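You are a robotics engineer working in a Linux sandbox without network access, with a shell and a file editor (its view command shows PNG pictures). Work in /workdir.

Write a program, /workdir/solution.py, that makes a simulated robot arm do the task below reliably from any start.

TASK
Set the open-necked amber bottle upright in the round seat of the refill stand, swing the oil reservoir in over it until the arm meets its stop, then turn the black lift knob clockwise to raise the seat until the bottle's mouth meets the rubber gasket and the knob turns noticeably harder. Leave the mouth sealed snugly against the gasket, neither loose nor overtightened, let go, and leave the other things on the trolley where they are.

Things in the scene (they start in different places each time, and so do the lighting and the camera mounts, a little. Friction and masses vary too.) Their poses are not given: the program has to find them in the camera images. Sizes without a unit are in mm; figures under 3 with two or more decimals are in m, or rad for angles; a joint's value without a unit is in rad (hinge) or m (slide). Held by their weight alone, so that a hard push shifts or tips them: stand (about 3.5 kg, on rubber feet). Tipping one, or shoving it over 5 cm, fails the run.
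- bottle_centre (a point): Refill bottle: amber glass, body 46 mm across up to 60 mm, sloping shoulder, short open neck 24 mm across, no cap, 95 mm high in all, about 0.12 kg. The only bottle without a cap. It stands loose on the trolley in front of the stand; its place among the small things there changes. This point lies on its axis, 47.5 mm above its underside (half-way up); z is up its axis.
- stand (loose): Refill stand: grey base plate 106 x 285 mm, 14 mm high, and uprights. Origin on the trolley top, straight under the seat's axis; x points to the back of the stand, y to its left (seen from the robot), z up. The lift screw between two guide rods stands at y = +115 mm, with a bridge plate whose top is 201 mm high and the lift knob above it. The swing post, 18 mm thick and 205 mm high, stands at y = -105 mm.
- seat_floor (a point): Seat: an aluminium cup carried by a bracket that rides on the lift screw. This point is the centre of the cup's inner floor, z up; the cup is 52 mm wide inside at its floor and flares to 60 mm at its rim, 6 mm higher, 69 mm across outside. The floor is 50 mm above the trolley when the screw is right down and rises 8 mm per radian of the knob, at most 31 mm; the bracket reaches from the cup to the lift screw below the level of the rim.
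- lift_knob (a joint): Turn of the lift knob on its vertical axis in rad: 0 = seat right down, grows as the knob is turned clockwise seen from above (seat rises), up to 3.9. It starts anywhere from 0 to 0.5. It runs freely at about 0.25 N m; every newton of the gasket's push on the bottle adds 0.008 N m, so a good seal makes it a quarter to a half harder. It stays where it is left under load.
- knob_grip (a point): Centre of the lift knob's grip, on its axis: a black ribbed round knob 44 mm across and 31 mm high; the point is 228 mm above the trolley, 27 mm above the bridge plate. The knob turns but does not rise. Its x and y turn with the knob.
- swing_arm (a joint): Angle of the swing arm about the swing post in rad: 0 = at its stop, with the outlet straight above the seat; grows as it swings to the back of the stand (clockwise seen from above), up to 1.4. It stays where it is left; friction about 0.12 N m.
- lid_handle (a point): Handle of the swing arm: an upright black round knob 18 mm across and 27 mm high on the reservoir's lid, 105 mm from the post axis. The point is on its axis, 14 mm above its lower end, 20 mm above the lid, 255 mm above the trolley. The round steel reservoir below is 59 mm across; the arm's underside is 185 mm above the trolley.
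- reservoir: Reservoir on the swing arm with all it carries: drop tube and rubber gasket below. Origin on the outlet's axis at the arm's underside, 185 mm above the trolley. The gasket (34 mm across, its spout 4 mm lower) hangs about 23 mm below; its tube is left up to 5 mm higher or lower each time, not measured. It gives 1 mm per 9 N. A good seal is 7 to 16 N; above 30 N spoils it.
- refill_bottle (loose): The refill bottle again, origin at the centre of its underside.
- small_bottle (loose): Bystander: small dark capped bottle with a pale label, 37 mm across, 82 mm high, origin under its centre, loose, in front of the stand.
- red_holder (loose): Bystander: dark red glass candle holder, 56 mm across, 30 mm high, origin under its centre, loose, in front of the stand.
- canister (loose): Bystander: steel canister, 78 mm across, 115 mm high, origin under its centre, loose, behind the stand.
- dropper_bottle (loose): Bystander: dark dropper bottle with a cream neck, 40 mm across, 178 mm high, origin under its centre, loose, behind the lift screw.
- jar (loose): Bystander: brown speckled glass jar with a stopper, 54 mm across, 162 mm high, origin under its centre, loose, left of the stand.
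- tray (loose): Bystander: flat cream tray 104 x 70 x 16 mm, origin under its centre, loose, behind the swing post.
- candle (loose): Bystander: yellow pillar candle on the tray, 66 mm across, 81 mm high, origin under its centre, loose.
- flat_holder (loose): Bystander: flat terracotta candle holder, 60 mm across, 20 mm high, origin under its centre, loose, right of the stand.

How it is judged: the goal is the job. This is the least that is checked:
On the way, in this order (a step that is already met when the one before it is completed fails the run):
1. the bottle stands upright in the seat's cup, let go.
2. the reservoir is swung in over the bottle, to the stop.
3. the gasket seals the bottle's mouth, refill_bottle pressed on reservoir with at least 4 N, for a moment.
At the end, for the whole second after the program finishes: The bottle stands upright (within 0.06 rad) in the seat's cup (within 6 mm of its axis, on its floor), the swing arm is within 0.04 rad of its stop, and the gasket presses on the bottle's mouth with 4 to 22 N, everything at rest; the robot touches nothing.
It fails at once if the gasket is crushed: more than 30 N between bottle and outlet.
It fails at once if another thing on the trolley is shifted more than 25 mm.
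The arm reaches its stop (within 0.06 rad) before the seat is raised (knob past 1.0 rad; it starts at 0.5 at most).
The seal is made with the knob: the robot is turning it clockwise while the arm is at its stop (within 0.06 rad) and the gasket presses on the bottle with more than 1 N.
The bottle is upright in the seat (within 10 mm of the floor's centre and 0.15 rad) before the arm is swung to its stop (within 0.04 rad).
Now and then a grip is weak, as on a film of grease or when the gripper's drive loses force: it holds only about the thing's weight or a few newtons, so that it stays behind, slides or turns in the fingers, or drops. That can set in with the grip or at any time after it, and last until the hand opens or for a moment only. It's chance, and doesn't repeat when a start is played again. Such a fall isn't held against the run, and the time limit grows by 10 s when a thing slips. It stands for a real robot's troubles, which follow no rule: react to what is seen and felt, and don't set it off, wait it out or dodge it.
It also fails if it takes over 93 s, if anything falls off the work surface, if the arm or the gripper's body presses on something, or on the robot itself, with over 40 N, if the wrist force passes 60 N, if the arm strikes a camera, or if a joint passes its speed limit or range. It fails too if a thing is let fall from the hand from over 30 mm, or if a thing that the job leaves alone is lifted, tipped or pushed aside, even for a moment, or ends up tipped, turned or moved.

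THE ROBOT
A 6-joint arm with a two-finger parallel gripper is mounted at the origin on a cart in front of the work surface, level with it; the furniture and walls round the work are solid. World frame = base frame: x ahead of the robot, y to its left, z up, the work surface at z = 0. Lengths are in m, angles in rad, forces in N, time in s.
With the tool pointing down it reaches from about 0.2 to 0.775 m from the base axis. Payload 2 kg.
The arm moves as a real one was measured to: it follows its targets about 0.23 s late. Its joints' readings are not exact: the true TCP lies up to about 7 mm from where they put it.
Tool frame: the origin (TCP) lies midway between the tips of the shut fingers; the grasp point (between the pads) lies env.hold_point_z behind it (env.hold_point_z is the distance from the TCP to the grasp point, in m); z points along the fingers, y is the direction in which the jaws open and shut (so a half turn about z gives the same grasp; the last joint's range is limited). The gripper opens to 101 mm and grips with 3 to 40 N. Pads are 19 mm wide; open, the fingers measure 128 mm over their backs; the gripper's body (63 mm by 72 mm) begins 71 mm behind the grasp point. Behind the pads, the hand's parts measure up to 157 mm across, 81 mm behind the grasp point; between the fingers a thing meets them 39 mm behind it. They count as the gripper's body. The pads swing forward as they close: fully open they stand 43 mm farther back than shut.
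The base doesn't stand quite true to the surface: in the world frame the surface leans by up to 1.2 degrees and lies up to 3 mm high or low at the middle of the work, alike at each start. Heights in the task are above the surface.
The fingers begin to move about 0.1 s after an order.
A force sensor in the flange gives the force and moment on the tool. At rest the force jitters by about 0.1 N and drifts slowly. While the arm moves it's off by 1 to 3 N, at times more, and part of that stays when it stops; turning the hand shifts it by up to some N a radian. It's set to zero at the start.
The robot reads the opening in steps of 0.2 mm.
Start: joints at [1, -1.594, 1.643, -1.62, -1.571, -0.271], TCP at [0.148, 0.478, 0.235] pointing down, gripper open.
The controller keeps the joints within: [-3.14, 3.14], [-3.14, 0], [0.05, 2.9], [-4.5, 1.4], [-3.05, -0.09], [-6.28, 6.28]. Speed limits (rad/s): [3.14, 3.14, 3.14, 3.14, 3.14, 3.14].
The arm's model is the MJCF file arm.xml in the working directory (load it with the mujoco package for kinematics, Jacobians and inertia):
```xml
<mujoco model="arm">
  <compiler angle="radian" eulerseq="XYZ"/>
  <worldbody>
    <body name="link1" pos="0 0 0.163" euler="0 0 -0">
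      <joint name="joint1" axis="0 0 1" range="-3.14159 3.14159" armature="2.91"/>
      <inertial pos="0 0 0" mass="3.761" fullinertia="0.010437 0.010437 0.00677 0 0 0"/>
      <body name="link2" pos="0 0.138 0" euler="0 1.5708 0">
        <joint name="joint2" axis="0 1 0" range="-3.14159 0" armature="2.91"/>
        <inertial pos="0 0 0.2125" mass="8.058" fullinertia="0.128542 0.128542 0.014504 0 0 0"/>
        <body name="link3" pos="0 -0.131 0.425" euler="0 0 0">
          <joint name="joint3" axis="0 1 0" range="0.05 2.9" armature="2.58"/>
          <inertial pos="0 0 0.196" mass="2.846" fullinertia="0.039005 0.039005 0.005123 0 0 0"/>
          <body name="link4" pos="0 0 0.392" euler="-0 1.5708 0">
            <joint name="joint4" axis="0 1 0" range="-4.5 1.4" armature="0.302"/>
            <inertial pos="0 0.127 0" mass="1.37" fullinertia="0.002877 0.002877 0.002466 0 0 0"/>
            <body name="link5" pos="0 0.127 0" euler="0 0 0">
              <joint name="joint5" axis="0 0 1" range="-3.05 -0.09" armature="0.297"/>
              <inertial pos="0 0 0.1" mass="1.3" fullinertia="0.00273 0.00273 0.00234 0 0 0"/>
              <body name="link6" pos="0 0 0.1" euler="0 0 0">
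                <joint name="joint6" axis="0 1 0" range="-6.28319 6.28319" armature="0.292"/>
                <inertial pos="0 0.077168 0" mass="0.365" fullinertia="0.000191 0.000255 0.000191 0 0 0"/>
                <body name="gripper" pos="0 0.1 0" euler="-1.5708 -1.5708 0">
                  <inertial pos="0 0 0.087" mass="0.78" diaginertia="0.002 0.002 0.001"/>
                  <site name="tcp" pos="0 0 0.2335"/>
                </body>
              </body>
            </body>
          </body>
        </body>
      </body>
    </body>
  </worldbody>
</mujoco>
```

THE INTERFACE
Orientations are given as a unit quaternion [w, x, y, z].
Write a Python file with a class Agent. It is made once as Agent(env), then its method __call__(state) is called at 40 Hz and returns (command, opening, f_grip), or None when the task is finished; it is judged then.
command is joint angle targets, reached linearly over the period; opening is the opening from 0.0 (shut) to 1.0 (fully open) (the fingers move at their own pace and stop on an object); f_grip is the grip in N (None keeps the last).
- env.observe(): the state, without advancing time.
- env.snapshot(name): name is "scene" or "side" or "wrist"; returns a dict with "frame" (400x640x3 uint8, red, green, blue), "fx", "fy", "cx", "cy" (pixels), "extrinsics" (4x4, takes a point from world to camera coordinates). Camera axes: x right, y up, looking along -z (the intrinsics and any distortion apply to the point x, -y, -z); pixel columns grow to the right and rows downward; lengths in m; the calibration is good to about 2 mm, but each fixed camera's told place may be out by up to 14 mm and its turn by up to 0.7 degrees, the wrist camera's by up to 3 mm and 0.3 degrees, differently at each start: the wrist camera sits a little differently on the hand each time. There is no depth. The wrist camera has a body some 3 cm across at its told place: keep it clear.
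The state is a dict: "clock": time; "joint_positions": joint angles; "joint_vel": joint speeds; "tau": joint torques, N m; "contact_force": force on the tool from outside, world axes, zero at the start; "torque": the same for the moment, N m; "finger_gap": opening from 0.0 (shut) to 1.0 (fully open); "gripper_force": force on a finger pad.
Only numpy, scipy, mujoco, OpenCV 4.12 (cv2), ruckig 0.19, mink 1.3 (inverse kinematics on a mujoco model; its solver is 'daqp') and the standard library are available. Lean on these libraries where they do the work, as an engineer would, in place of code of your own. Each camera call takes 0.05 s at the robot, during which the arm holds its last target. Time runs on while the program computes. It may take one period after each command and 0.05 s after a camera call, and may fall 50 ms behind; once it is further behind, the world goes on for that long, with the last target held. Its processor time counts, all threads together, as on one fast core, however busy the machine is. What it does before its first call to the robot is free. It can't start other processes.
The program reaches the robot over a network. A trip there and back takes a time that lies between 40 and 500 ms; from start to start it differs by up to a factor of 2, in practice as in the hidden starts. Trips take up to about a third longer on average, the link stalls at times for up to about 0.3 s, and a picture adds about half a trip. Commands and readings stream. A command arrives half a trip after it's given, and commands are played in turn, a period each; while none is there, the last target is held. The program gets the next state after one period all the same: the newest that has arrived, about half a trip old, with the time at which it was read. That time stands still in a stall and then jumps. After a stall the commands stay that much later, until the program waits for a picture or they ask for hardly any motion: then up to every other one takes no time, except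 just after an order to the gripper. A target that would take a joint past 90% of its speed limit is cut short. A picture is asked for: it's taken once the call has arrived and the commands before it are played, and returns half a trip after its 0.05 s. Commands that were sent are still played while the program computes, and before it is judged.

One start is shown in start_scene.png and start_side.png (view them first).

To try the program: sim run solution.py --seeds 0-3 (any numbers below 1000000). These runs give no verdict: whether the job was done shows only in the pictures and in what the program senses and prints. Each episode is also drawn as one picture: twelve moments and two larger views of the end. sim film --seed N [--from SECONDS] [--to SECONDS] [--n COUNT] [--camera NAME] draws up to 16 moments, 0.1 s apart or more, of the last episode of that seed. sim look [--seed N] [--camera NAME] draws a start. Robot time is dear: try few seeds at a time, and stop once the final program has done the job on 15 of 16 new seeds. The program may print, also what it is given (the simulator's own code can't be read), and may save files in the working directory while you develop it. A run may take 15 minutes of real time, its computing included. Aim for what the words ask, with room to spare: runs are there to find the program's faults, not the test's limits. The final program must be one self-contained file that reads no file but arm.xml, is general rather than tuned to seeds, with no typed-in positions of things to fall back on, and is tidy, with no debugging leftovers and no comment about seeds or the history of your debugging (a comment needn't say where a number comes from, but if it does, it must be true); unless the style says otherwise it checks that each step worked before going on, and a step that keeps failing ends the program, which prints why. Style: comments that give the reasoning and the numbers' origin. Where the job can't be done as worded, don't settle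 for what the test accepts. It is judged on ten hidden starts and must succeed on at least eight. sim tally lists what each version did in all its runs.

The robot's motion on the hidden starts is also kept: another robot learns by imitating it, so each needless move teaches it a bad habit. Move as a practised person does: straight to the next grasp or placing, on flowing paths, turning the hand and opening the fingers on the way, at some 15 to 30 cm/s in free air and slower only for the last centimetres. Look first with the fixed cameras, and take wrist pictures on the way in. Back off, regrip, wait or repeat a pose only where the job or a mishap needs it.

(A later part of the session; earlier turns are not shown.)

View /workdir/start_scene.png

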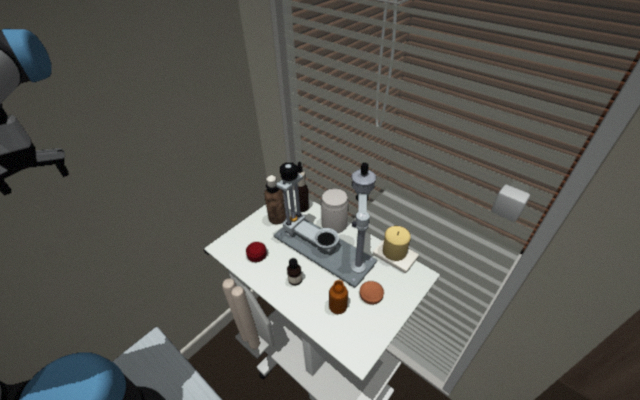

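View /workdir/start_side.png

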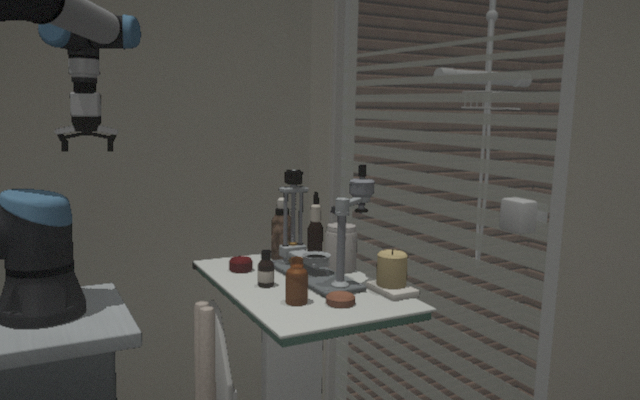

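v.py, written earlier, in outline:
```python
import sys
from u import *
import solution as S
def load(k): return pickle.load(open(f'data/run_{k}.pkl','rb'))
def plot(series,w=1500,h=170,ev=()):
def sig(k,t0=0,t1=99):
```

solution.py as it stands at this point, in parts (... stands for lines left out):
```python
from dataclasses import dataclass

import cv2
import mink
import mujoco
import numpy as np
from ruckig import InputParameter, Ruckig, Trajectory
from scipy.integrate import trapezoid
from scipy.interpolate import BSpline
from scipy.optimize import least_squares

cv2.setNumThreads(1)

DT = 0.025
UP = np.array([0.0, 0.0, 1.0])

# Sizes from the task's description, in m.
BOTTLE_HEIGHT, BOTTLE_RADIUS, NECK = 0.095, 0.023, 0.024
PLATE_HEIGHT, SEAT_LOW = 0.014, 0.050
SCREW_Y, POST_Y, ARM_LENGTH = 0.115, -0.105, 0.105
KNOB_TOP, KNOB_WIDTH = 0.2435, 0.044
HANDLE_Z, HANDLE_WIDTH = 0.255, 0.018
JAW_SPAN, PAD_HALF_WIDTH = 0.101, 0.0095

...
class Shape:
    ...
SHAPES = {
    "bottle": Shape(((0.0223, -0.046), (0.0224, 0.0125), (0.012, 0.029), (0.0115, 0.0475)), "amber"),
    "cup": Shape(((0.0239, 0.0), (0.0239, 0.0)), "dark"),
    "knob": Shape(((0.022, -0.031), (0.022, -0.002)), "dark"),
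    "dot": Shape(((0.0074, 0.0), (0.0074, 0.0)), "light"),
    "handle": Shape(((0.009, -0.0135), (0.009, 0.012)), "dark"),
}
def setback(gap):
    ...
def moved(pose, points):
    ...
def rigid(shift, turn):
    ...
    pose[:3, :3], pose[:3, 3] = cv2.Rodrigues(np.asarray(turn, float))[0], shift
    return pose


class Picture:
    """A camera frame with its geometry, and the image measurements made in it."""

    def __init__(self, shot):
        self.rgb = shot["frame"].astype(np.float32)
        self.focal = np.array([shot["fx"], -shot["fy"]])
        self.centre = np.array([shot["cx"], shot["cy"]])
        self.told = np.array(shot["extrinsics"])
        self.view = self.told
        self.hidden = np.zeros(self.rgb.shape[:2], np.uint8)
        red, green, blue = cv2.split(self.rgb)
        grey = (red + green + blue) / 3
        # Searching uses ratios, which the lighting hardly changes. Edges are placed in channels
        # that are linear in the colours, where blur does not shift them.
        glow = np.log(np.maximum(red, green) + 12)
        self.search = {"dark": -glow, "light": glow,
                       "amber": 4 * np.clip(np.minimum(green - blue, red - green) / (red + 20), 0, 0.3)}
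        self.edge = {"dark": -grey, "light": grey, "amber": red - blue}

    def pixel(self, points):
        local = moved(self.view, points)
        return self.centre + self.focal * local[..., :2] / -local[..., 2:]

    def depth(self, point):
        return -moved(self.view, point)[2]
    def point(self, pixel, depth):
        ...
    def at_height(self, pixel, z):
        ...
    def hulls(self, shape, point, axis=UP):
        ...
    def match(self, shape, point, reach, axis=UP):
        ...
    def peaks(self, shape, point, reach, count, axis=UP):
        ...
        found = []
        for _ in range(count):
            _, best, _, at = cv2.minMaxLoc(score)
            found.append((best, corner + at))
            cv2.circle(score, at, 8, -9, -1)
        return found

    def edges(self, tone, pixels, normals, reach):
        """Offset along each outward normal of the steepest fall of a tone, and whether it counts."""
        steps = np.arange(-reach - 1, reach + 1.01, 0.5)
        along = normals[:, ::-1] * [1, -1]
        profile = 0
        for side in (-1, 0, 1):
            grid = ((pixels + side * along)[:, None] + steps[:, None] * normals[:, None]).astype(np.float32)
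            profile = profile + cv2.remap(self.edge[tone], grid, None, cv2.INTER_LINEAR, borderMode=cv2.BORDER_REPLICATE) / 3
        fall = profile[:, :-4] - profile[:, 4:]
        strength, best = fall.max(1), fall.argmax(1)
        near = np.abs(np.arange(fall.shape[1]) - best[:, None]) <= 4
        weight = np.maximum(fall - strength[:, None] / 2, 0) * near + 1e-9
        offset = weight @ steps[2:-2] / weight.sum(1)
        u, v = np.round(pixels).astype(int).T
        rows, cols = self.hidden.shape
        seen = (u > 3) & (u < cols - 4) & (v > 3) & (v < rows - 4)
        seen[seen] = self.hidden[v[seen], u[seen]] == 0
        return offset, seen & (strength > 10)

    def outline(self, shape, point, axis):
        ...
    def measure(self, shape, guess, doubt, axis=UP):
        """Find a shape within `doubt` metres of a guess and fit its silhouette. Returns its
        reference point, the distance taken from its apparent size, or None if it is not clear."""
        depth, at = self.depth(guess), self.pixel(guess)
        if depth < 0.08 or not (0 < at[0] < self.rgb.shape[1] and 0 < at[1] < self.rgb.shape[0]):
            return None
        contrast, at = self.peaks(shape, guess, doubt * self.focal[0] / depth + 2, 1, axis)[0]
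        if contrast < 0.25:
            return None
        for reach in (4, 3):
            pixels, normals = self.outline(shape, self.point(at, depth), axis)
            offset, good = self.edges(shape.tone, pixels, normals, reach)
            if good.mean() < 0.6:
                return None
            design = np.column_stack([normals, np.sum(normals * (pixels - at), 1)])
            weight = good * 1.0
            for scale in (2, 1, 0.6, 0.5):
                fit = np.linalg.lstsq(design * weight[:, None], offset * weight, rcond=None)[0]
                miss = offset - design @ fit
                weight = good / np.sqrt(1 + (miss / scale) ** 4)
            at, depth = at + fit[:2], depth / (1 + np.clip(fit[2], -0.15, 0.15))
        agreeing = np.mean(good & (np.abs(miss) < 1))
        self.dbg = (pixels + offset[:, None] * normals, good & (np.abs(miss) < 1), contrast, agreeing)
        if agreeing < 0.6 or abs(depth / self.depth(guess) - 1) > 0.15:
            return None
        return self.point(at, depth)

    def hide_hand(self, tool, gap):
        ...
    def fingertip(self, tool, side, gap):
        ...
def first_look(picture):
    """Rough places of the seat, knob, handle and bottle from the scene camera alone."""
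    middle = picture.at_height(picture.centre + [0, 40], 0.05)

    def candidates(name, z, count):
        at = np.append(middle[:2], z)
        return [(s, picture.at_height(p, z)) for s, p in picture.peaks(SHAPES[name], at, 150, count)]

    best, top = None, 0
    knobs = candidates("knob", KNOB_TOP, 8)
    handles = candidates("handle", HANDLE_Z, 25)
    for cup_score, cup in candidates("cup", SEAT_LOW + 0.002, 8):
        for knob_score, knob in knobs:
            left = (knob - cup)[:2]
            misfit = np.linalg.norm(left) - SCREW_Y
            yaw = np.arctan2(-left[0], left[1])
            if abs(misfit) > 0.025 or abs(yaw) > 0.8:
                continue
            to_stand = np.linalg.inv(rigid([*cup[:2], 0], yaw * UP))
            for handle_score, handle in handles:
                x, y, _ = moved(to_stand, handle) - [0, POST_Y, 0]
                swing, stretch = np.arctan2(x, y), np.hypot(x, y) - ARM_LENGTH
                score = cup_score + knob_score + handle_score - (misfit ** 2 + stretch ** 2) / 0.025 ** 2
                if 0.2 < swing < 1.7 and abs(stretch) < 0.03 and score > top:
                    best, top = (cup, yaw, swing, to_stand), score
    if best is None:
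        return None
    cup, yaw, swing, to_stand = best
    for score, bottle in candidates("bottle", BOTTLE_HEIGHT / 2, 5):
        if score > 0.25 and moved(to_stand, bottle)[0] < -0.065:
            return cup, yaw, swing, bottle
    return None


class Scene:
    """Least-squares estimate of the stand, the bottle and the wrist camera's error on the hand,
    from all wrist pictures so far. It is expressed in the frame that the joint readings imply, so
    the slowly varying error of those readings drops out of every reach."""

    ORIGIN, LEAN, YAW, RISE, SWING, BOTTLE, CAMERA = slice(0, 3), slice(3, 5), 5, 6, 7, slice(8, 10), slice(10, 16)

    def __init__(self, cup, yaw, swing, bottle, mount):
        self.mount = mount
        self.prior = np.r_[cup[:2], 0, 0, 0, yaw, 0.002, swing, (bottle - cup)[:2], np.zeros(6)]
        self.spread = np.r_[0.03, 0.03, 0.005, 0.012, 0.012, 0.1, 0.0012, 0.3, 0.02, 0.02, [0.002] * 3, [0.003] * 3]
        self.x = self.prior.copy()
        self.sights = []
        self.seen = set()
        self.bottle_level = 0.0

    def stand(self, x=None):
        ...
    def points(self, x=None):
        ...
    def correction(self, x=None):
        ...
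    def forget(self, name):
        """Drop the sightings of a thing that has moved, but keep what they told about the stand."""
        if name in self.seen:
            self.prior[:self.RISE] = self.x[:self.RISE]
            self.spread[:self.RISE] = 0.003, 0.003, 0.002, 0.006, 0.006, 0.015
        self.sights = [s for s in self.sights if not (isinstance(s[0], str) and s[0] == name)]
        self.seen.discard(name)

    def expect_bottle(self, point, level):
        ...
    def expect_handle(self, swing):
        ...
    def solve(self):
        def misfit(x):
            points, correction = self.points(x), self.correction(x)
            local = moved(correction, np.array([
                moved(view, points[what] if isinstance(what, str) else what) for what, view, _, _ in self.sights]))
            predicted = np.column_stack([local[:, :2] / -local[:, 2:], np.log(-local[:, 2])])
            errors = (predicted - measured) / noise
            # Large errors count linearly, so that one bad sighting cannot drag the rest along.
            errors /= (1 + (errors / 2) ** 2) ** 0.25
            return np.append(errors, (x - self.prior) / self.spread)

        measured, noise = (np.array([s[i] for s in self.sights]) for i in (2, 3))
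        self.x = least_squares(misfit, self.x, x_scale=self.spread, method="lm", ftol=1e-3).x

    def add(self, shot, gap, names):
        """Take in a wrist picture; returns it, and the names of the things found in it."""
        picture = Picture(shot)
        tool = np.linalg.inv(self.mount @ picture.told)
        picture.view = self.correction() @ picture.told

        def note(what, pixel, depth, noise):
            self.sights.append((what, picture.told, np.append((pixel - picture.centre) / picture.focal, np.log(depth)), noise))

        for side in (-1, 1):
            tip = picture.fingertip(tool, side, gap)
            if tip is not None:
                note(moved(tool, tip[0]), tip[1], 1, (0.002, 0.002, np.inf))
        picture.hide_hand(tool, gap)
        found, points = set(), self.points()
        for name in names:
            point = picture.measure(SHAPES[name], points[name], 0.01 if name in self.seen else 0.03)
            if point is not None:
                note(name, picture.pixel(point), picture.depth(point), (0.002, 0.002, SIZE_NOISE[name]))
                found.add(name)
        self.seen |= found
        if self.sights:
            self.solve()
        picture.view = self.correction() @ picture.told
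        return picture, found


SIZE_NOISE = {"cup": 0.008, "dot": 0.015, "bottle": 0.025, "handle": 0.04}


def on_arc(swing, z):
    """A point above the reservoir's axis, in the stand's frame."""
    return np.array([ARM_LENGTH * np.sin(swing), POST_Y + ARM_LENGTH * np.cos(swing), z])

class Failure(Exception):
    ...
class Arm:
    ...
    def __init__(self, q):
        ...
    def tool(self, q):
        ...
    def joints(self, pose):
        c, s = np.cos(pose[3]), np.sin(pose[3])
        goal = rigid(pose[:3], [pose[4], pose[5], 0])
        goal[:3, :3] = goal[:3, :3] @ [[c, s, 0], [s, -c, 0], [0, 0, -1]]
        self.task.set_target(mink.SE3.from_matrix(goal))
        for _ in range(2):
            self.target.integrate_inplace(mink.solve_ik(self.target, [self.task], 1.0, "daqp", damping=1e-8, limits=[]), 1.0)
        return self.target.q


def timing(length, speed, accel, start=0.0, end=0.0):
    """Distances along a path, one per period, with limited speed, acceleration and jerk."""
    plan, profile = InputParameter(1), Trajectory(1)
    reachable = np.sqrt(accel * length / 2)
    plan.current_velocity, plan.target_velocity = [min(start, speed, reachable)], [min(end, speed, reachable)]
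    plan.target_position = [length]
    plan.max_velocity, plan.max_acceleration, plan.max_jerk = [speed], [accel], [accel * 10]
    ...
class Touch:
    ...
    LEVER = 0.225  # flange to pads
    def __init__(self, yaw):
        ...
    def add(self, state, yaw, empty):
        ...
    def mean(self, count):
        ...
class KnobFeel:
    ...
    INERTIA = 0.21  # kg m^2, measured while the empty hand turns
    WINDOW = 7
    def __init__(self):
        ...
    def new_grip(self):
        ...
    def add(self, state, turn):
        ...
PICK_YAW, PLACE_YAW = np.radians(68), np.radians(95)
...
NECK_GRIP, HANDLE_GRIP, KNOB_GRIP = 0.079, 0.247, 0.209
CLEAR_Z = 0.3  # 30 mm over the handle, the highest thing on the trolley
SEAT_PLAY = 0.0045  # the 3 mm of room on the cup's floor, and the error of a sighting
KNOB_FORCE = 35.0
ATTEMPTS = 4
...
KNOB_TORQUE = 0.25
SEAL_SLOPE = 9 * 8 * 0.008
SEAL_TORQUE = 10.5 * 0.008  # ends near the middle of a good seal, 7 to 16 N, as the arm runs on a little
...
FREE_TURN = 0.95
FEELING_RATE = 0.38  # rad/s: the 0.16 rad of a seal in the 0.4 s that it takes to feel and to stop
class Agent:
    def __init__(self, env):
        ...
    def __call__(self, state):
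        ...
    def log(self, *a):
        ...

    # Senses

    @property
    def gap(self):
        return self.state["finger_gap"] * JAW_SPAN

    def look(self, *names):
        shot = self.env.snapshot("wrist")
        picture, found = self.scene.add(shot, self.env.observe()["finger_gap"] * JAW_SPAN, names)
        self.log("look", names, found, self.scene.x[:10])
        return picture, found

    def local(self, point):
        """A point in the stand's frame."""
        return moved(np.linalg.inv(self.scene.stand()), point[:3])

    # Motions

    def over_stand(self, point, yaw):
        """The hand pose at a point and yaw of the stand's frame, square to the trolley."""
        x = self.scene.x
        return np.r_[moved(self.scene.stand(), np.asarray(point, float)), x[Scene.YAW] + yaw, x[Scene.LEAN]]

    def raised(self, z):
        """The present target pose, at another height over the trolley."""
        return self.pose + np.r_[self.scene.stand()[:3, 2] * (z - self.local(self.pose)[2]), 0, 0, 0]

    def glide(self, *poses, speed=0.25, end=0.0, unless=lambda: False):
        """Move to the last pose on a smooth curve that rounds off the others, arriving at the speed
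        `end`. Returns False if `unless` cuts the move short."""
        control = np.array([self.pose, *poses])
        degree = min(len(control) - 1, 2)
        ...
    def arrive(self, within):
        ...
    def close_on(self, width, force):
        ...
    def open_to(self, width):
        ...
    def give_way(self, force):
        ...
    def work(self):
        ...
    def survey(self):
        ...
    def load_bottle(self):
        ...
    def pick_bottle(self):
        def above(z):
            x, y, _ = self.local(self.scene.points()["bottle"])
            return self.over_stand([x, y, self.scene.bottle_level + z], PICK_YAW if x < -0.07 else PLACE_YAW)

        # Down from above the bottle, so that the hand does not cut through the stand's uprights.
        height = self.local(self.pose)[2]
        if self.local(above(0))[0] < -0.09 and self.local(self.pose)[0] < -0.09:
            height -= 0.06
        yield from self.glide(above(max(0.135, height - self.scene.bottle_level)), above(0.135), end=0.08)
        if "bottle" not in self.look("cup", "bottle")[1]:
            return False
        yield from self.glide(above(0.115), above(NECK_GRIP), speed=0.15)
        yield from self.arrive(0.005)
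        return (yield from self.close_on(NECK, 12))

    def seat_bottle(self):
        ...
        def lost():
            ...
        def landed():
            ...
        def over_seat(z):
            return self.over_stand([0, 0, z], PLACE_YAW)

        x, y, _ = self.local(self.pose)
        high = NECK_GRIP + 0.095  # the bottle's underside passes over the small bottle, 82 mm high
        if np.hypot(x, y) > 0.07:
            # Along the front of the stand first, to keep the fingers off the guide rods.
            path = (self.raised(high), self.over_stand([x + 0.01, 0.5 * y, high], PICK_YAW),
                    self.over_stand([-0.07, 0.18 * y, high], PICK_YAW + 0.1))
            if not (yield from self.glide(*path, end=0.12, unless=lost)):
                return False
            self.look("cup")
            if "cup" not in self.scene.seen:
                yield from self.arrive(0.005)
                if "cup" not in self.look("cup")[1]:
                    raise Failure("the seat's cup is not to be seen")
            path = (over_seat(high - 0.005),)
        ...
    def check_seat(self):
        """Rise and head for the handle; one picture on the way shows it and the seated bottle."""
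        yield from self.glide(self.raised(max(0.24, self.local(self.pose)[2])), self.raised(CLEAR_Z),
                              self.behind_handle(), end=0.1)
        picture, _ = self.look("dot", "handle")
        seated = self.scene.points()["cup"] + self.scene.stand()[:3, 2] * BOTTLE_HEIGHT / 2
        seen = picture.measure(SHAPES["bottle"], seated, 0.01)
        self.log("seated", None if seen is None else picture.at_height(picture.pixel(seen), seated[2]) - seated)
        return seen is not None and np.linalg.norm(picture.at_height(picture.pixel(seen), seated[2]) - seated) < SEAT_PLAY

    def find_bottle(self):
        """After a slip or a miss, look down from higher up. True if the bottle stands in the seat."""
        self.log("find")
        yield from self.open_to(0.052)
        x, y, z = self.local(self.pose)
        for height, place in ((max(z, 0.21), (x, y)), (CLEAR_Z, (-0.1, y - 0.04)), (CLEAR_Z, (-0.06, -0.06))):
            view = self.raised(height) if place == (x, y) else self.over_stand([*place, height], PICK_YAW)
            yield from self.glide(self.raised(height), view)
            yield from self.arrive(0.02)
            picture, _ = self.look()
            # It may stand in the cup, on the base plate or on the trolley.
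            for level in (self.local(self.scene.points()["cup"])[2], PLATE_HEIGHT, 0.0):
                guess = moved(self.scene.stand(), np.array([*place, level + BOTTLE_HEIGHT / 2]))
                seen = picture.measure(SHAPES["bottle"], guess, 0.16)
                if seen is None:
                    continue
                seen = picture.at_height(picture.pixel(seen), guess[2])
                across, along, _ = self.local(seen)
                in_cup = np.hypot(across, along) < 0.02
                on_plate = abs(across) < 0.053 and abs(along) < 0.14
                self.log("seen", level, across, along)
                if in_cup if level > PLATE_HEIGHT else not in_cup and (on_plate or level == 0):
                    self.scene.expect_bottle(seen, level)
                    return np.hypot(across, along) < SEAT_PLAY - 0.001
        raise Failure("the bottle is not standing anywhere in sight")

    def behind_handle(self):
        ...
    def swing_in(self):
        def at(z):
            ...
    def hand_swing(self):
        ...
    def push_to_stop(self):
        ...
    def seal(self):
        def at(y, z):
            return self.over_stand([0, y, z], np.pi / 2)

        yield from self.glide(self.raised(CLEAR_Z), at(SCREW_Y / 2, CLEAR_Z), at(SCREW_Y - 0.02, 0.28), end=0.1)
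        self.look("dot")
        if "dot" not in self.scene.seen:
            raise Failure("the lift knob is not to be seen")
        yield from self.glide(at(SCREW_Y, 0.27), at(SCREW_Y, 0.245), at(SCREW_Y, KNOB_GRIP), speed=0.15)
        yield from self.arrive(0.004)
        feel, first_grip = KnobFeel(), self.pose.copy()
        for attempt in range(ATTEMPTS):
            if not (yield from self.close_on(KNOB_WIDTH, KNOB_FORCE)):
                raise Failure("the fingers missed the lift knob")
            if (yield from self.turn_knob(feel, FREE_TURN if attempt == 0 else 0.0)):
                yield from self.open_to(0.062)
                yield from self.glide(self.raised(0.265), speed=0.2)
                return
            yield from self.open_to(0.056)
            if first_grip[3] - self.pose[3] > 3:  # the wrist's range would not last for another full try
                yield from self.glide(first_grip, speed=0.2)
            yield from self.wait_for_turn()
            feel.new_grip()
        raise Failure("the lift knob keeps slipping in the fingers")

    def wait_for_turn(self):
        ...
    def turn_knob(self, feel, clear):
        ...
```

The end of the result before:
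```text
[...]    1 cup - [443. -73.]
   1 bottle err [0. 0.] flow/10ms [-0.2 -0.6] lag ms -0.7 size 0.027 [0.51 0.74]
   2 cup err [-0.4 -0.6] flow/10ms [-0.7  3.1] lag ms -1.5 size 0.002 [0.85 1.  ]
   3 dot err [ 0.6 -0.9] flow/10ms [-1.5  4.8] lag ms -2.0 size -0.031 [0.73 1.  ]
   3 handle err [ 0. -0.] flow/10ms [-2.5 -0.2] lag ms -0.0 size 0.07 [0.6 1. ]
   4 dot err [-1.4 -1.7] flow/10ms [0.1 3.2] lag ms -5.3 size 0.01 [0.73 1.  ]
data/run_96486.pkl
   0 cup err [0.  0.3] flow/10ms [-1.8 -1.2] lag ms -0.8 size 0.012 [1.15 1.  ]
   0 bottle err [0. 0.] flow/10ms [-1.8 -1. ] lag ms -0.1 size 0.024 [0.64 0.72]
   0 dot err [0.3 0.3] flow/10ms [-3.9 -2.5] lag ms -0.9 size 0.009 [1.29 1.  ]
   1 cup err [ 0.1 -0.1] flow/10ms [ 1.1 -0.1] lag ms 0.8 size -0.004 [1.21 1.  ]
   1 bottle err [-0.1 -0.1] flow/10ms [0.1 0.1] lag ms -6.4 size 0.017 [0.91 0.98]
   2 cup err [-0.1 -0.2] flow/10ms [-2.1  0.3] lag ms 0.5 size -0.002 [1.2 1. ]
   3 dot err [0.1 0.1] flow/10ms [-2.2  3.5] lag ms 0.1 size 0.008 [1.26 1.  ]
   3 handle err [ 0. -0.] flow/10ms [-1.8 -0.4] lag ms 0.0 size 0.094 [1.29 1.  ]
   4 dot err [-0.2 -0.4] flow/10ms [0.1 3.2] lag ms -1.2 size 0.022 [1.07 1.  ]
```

```bash
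cd /workdir; python - <<'E'
from v import *
def crop(p,x,y,w,h,k): return cv2.resize(p['frame'][y:y+h,x:x+w,::-1],None,fx=k,fy=k,interpolation=cv2.INTER_NEAREST)
d=load(64063);s=d['shots']
cv2.imwrite('pics/a.png',np.hstack([crop(s[2],440,70,200,160,4),crop(s[6],260,40,110,160,4),crop(s[5],320,100,110,160,4)]))
print(s[6]['frame'][70:130,310:316].mean((1,2)).round())
print(s[6]['frame'][98:104,285:340].mean((0,2)).round())
E
```

View /workdir/pics/a.png

```text
[ 54.  56.  54.  55.  54.  55.  53.  52.  53.  53.  53.  54.  66.  86.  96. 104. 115. 121. 128. 135. 140. 145. 149. 153. 153. 153. 153. 153. 153. 153. 154.
 153. 154. 153. 154. 154. 153. 154. 152. 146. 141. 136. 129. 123. 117. 106.  96.  86.  68.  55.  51.  50.  52.  51.  52.  50.  51.  49.  50.  48.]
[ 53.  54.  52.  53.  54.  54.  53.  56.  53.  54.  54.  53.  51.  62.  94. 131. 148. 152. 153. 153. 154. 153. 153. 153. 153. 153. 153. 154. 153. 153. 153.
 154. 153. 153. 153. 154. 153. 153. 149. 135. 104.  68.  53.  50.  50.  50.  52.  53.  51.  52.  51.  52.  50.  53.  52.]
```

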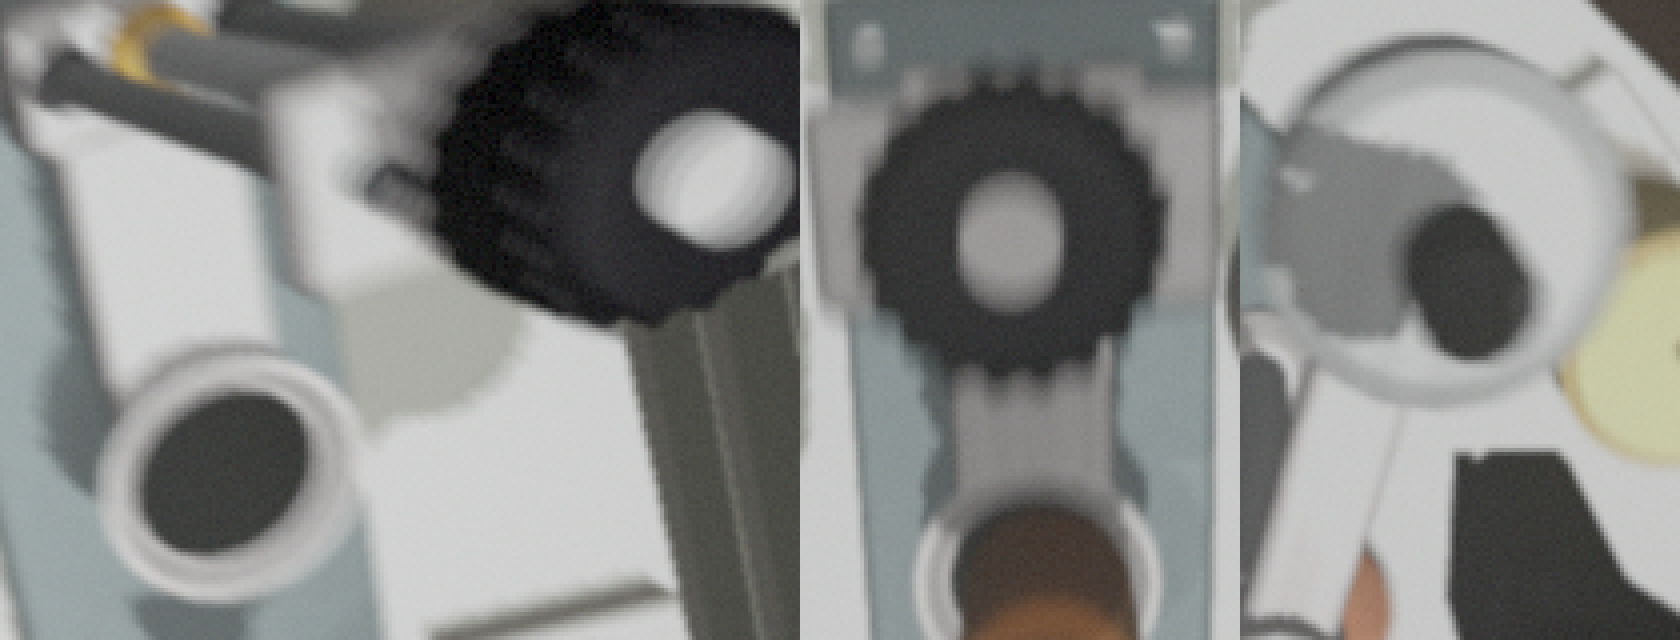

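```bash
cd /workdir; python - <<'E'
s=open('per.py').read()
def rep(a,b,new):
    global s
    i=s.index(a);j=s.index(b,i) if b else len(s);s=s[:i]+new+s[j:]
rep('    def __init__(self, shot):','    def pixel(','''    def __init__(self, shot, motion=np.zeros((4, 4))):
        """`motion` is the rate, per second back in time, at which points move in the camera's frame."""
        self.focal = np.array([shot["fx"], -shot["fy"]])
        self.centre = np.array([shot["cx"], shot["cy"]])
        self.told = np.array(shot["extrinsics"])
        self.view, self.motion = self.told, motion
        self.hidden = np.zeros(shot["frame"].shape[:2], np.uint8)
        # Searching uses ratios, which the lighting hardly changes.
        red, green, blue = cv2.split(shot["frame"].astype(np.float32))
        glow = np.log(np.maximum(red, green) + 12)
        self.search = {"dark": -glow, "light": glow,
                       "amber": 4 * np.clip(np.minimum(green - blue, red - green) / (red + 20), 0, 0.3)}
        # Edges are placed in linear light, where blur spreads them evenly to both sides.
        red, green, blue = cv2.split(cv2.LUT(shot["frame"], LINEAR))
        grey = (red + green + blue) / 3
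        self.edge = {"dark": -grey, "light": grey, "amber": red - blue}

''')
s=s.replace("self.rgb.shape","self.hidden.shape")
s=s.replace('UP = np.array([0.0, 0.0, 1.0])\n','''UP = np.array([0.0, 0.0, 1.0])
LINEAR = (255 * np.linspace(0, 1, 256) ** 2.2).astype(np.float32)
LONGEST_EXPOSURE = 0.035  # s, measured from the wrist camera's motion blur
''')
rep('    def edges(','        u, v = np.round(pixels)','''    def edges(self, tone, pixels, normals, reach, smear=0.0):
        """Offset along each outward normal of the steepest fall of a tone, and whether it counts.
        `smear` is how many pixels motion may have spread each edge over."""
        smear = np.broadcast_to(smear, len(pixels))[:, None]
        limit = np.ceil(reach + smear.max() / 2 + 1)
        steps = np.arange(-limit, limit + 0.01, 0.5)
        along = normals[:, ::-1] * [1, -1]
        profile = 0
        for side in (-1, 0, 1):
            grid = ((pixels + side * along)[:, None] + steps[:, None] * normals[:, None]).astype(np.float32)
            profile = profile + cv2.remap(self.edge[tone], grid, None, cv2.INTER_LINEAR, borderMode=cv2.BORDER_REPLICATE) / 3
        fall, steps = profile[:, :-4] - profile[:, 4:], steps[2:-2]
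        best = np.where(np.abs(steps) <= reach, fall, -np.inf).argmax(1)[:, None]
        steepest = np.take_along_axis(fall, best, 1)
        # The edge is the centroid of the unbroken run of steep samples around the steepest.
        steep = (fall > 0.35 * steepest) & (np.abs(steps - steps[best]) <= 2 + smear)
        run = np.cumsum(~steep, 1)
        weight = fall * (steep & (run == np.take_along_axis(run, best, 1))) + 1e-9
        offset, strength = weight @ steps / weight.sum(1), weight.sum(1) / 4
''')
s=s.replace("seen & (strength > 10)","seen & (strength > 3)")
s=s.replace('''        for reach in (4, 3):
            pixels, normals = self.outline(shape, self.point(at, depth), axis)
            offset, good = self.edges(shape.tone, pixels, normals, reach)
''','''        earlier = self.point(at, depth) + self.view[:3, :3].T @ moved(self.motion @ self.view, guess) * LONGEST_EXPOSURE
        smear = self.pixel(earlier) - at
        for reach in (4, 3):
            pixels, normals = self.outline(shape, self.point(at, depth), axis)
            offset, good = self.edges(shape.tone, pixels, normals, reach, np.abs(normals @ smear))
''')
open('per.py','w').write(s)
s=open('ctl.py').read()
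s=s.replace("    ORIGIN, LEAN, YAW, RISE, SWING, BOTTLE, CAMERA = slice(0, 3), slice(3, 5), 5, 6, 7, slice(8, 10), slice(10, 16)\n",
"""    ORIGIN, LEAN, YAW, RISE, SWING, BOTTLE = slice(0, 3), slice(3, 5), 5, 6, 7, slice(8, 10)
    CAMERA, LAG = slice(10, 16), 16  # LAG: from the middle of the exposure to the pose that is told
""").replace("np.zeros(6)]","np.zeros(6), 0.005]").replace("[0.003] * 3]","[0.003] * 3, 0.008]")
rep("            local = moved(correction","            predicted =","""            world = np.array([[*(points[s.what] if s.what in points else s.corner), 1] for s in self.sights])
            local = moved(correction, np.einsum("nij,nj->ni", views + x[self.LAG] * motions, world)[:, :3])
""")
s=s.replace("measured, noise = (np.array([s[i] for s in self.sights]) for i in (2, 3))",'''views, motions, measured, noise = (np.array(column) for column in list(zip(*self.sights))[2:])''')
s=s.replace('if not (isinstance(s[0], str) and s[0] == name)]','if s.what != name]')
rep("    def add(self, shot, gap, names)","SIZE_NOISE = ",'''    def add(self, shot, gap, names, motion=np.zeros((4, 4))):
        """Take in a wrist picture; returns it, and the names of the things found in it."""
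        picture = Picture(shot, motion)
        tool = np.linalg.inv(self.mount @ picture.told)

        def aim(lag):
            picture.view = self.correction() @ (np.eye(4) + lag * motion) @ picture.told

        def note(what, corner, moving, pixel, depth, size_noise):
            measured = np.append((pixel - picture.centre) / picture.focal, np.log(depth))
            self.sights.append(Sight(what, corner, picture.told, moving * motion @ picture.told, measured,
                                     (RAY_NOISE, RAY_NOISE, size_noise)))

        # The fingertips, whose place on the hand is known, show how the camera sits on it.
        aim(0)
        for side in (-1, 1):
            tip = picture.fingertip(tool, side, gap)
            if tip is not None:
                note("fingertip", moved(tool, tip[0]), False, tip[1], 1, np.inf)
        picture.hide_hand(tool, gap)
        aim(self.x[self.LAG])
        found, points = set(), self.points()
        for name in names:
            point = picture.measure(SHAPES[name], points[name], 0.012 if name in self.seen else 0.03)
            if point is not None:
                note(name, None, True, picture.pixel(point), picture.depth(point), SIZE_NOISE[name])
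                found.add(name)
        self.seen |= found
        if self.sights:
            self.solve()
        aim(self.x[self.LAG])
        return picture, found


Sight = namedtuple("Sight", "what corner view motion measured noise")
RAY_NOISE = 0.002
''')
rep("    def look(self","    def local(",'''    def look(self, *names):
        """Take a wrist picture, moving or not, and update the scene with the things named."""
        shot = self.env.snapshot("wrist")
        after = self.env.observe()
        # The picture falls between the two readings, nearer the later one.
        q, rate = after["joint_positions"], (self.state["joint_vel"] + 2 * after["joint_vel"]) / 3
        now, earlier = (self.arm.tool(joints) @ self.scene.mount for joints in (q, q - 0.01 * rate))
        motion = (np.linalg.inv(earlier) @ now - np.eye(4)) / 0.01
        picture, found = self.scene.add(shot, after["finger_gap"] * JAW_SPAN, names, motion)
        self.log("look", names, found, self.scene.x[[0,1,2,3,4,5,6,7,8,9,16]])
        return picture, found

    def look_for(self, needed, *others):
        """As look, with a second try at rest if blur hid what is needed. True if that is found."""
        if needed in self.look(needed, *others)[1]:
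            return True
        self.speed = 0.0
        yield from self.arrive(0.002)
        return needed in self.look(needed, *others)[1]

''')
s=s.replace('if "bottle" not in self.look("cup", "bottle")[1]:','if not (yield from self.look_for("bottle", "cup")):')
rep('''            self.look("cup")
            if "cup" not''','            path = (over_seat','''            if not (yield from self.look_for("cup")) and "cup" not in self.scene.seen:
                raise Failure("the seat's cup is not to be seen")
''')
s=s.replace('''        self.look("dot")
        if "dot" not in self.scene.seen:''','''        if not (yield from self.look_for("dot")) and "dot" not in self.scene.seen:''')
rep('''        picture, _ = self.look("dot", "handle")''','    def find_bottle','''        for _ in range(2):
            picture, _ = self.look("dot", "handle")
            seated = self.scene.points()["cup"] + self.scene.stand()[:3, 2] * BOTTLE_HEIGHT / 2
            seen = picture.measure(SHAPES["bottle"], seated, 0.01)
            self.log("seated", None if seen is None else picture.at_height(picture.pixel(seen), seated[2]) - seated)
            if seen is not None and np.linalg.norm(picture.at_height(picture.pixel(seen), seated[2]) - seated) < SEAT_PLAY:
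                return True
            self.speed = 0.0
            yield from self.arrive(0.002)
        return False

''')
open('ctl.py','w').write(s)
s=open('per.py').read().replace('from dataclasses import dataclass','from collections import namedtuple\nfrom dataclasses import dataclass');open('per.py','w').write(s)
E
cat per.py ctl.py > solution.py; sed -i 's/sc.x=d\[.x.\];p=/sc.x[:len(d["x"])]=d["x"];p=/' v.py
cat > t4.py <<'E'
from v import *
import glob,time,collections
agg=collections.defaultdict(list)
for k in sys.argv[1:] or '64063 96486 53562 40537 03640 12106 78520 58137 58672'.split():
    d=load(k);mount=np.linalg.inv(d['shots'][0]['extrinsics']@fk(d['shots'][0]['state']['joint_positions']))
    sc=S.Scene(*S.first_look(S.Picture(d['shots'][1])),mount);sc.add(d['shots'][0],.101,());W=[s for s in d['shots'][2:] if s['cam']=='wrist'];hist=[];msg=[];tm=[]
    for s,names in zip(W,[('cup','bottle','dot'),('cup','bottle'),('cup',),('dot','handle'),('dot',)]):
        q=s['state']['joint_positions'];rate=(d['rec'][min(s['i'],len(d['rec'])-1)][0]['joint_vel']+2*s['state']['joint_vel'])/3
        mo=(np.linalg.inv(fk(q-.01*rate)@mount)@fk(q)@mount-np.eye(4))/.01;t=time.process_time();p,f=sc.add(s,s['state']['finger_gap']*.101,names,mo);tm.append(time.process_time()-t);hist.append(sc.points());msg.append(''.join(sorted(n[0] for n in f)))
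        if 'handle' in names:
            c=sc.points()['cup']+.0475*sc.stand()[:3,2];r=p.measure(S.SHAPES['bottle'],c,.01);msg.append(None if r is None else (1e3*(p.at_height(p.pixel(r),c[2])-c)[:2]).round(1))
    P=sc.points();print(k,msg,'lag',round(sc.x[16]*1e3,1),'lean',sc.x[3:5],'z',round(sc.x[2],4),'cpu',round(max(tm),3),'tips',sum(s.what=='fingertip' for s in sc.sights))
    print('    use-time errors mm: bottle',((hist[1]['bottle']-P['bottle'])*1e3).round(1),'cup',((hist[2]['cup']-P['cup'])*1e3).round(1),'handle',((hist[3]['handle']-P['handle'])*1e3).round(1))
    o=[]
    for s in sc.sights:
        if s.what in P:
            l=S.moved(sc.correction(),((s.view+sc.x[16]*s.motion)@np.r_[P[s.what],1])[:3]);e=s.measured-np.r_[l[:2]/-l[2],np.log(-l[2])];agg[s.what].append(e);o.append(f"{s.what[0]} {np.hypot(*e[:2])*386:.1f}px {e[2]*100:.1f}%")
    print('    ',' | '.join(o))
for n,e in agg.items():print(n,np.mean(e,0),np.std(e,0))
E
python t4.py
```

```text
64063 ['c', 'bc', 'c', 'h', array([ 2.4, -2.5]), 'd'] lag 11.8 lean [ 0.0067 -0.0042] z 0.0011 cpu 0.028 tips 10
    use-time errors mm: bottle [0.1 0.1 0.4] cup [-0.3  0.6  1.3] handle [0.2 0.4 1.2]
     c 0.7px 1.0% | c 0.3px -1.3% | b 0.0px -1.3% | c 0.3px -0.3% | h 0.0px 7.9% | d 0.1px 5.3%
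96486 ['cd', 'bc', 'c', 'dh', array([-0.3,  0.1]), 'd'] lag 1.6 lean [ 0.0125 -0.0022] z 0.0014 cpu 0.025 tips 9
    use-time errors mm: bottle [ 0.1 -0.1 -0.3] cup [-0.4  0.6  2.2] handle [ 0.  -0.   0.1]
     c 0.2px -0.5% | d 0.2px 4.4% | c 0.3px -1.4% | b 0.0px 5.5% | c 0.3px -1.1% | d 0.0px 4.5% | h 0.0px 5.7% | d 0.1px 5.6%
53562 ['cd', 'b', 'c', 'dh', array([0.3, 0.2]), 'd'] lag 1.1 lean [0.0122 0.0009] z 0.0017 cpu 0.022 tips 8
    use-time errors mm: bottle [0.1 0.2 0.1] cup [ 0.1 -0.2 -0.2] handle [ 0.  -0.   0.1]
     c 0.5px -0.3% | d 0.3px 4.4% | b 0.0px -0.9% | c 0.2px -0.9% | d 0.2px 4.4% | h 0.0px 5.2% | d 0.1px 5.4%
40537 ['c', 'b', 'c', 'dh', array([0. , 0.2]), 'd'] lag 0.4 lean [ 0.0111 -0.004 ] z 0.0008 cpu 0.026 tips 9
    use-time errors mm: bottle [0.4 0.8 2. ] cup [-0.4  1.2  3.8] handle [-0.1  0.1  0. ]
     c 0.3px -1.1% | b 0.0px -1.5% | c 0.2px -1.8% | d 0.0px 4.1% | h 0.0px 4.2% | d 0.2px 5.6%
03640 ['cd', 'bc', 'c', 'dh', array([ 0.7, -0.3]), 'd'] lag 1.2 lean [0.0154 0.0012] z 0.0005 cpu 0.025 tips 10
    use-time errors mm: bottle [0.1 0.1 0.1] cup [-0.2  0.3  1.1] handle [ 0. -0.  0.]
     c 0.5px -0.5% | d 0.3px 5.3% | c 0.2px -0.8% | b 0.0px -1.9% | c 0.1px -0.8% | d 0.0px 5.0% | h 0.0px 4.3% | d 0.1px 6.7%
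12106 ['cd', 'b', 'c', 'dh', array([ 0.7, -0.9]), 'd'] lag 1.6 lean [0.0122 0.0014] z 0.0008 cpu 0.023 tips 9
    use-time errors mm: bottle [ 0.2  0.2 -0.1] cup [0.3 0.1 0.2] handle [ 0.1 -0.2 -0.2]
     c 0.6px -0.6% | d 0.5px 4.5% | b 0.0px -1.2% | c 0.2px -0.7% | d 0.2px 4.6% | h 0.0px 4.0% | d 0.3px 4.8%
78520 ['cd', 'b', 'c', 'dh', array([-0.1,  1. ]), 'd'] lag 6.0 lean [ 0.0118 -0.0014] z 0.0007 cpu 0.023 tips 10
    use-time errors mm: bottle [0.2 0.2 0.2] cup [0.1 0.4 0.8] handle [ 0.1 -0.1 -0.1]
     c 0.5px -0.9% | d 0.4px 3.3% | b 0.0px -0.9% | c 0.1px -0.8% | d 0.1px 4.0% | h 0.0px 4.7% | d 0.2px 4.5%
58137 ['cd', 'bc', 'c', 'dh', array([0.4, 0.7]), 'd'] lag 0.8 lean [ 0.0158 -0.0019] z 0.0012 cpu 0.026 tips 9
    use-time errors mm: bottle [ 0.4 -0.3 -0.1] cup [-0.   1.7  3. ] handle [ 0.1 -0.2  0. ]
     c 0.2px -1.1% | d 0.4px 4.6% | c 0.3px -1.7% | b 0.0px -1.9% | c 0.1px -1.1% | d 0.4px 4.9% | h 0.0px 4.0% | d 0.3px 6.1%
58672 ['bcd', 'bc', 'c', 'dh', array([0.1, 0.2]), 'd'] lag 1.0 lean [ 0.0143 -0.001 ] z 0.0007 cpu 0.027 tips 9
    use-time errors mm: bottle [0.2 0.1 0.3] cup [-0.7  1.9  3.4] handle [ 0. -0. -0.]
     c 0.4px -1.7% | b 0.4px -1.0% | d 0.2px 5.0% | c 0.4px -1.8% | b 0.2px -1.6% | c 0.1px -1.4% | d 0.1px 4.8% | h 0.0px 4.6% | d 0.1px 4.8%
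cup [-0.0001  0.0003 -0.0093] [0.0005 0.0007 0.006 ]
bottle [-0.     -0.     -0.0068] [0.0003 0.0002 0.0208]
handle [-0.     -0.      0.0495] [0.     0.     0.0117]
dot [ 0.0001 -0.0001  0.0485] [0.0005 0.0003 0.007 ]
```

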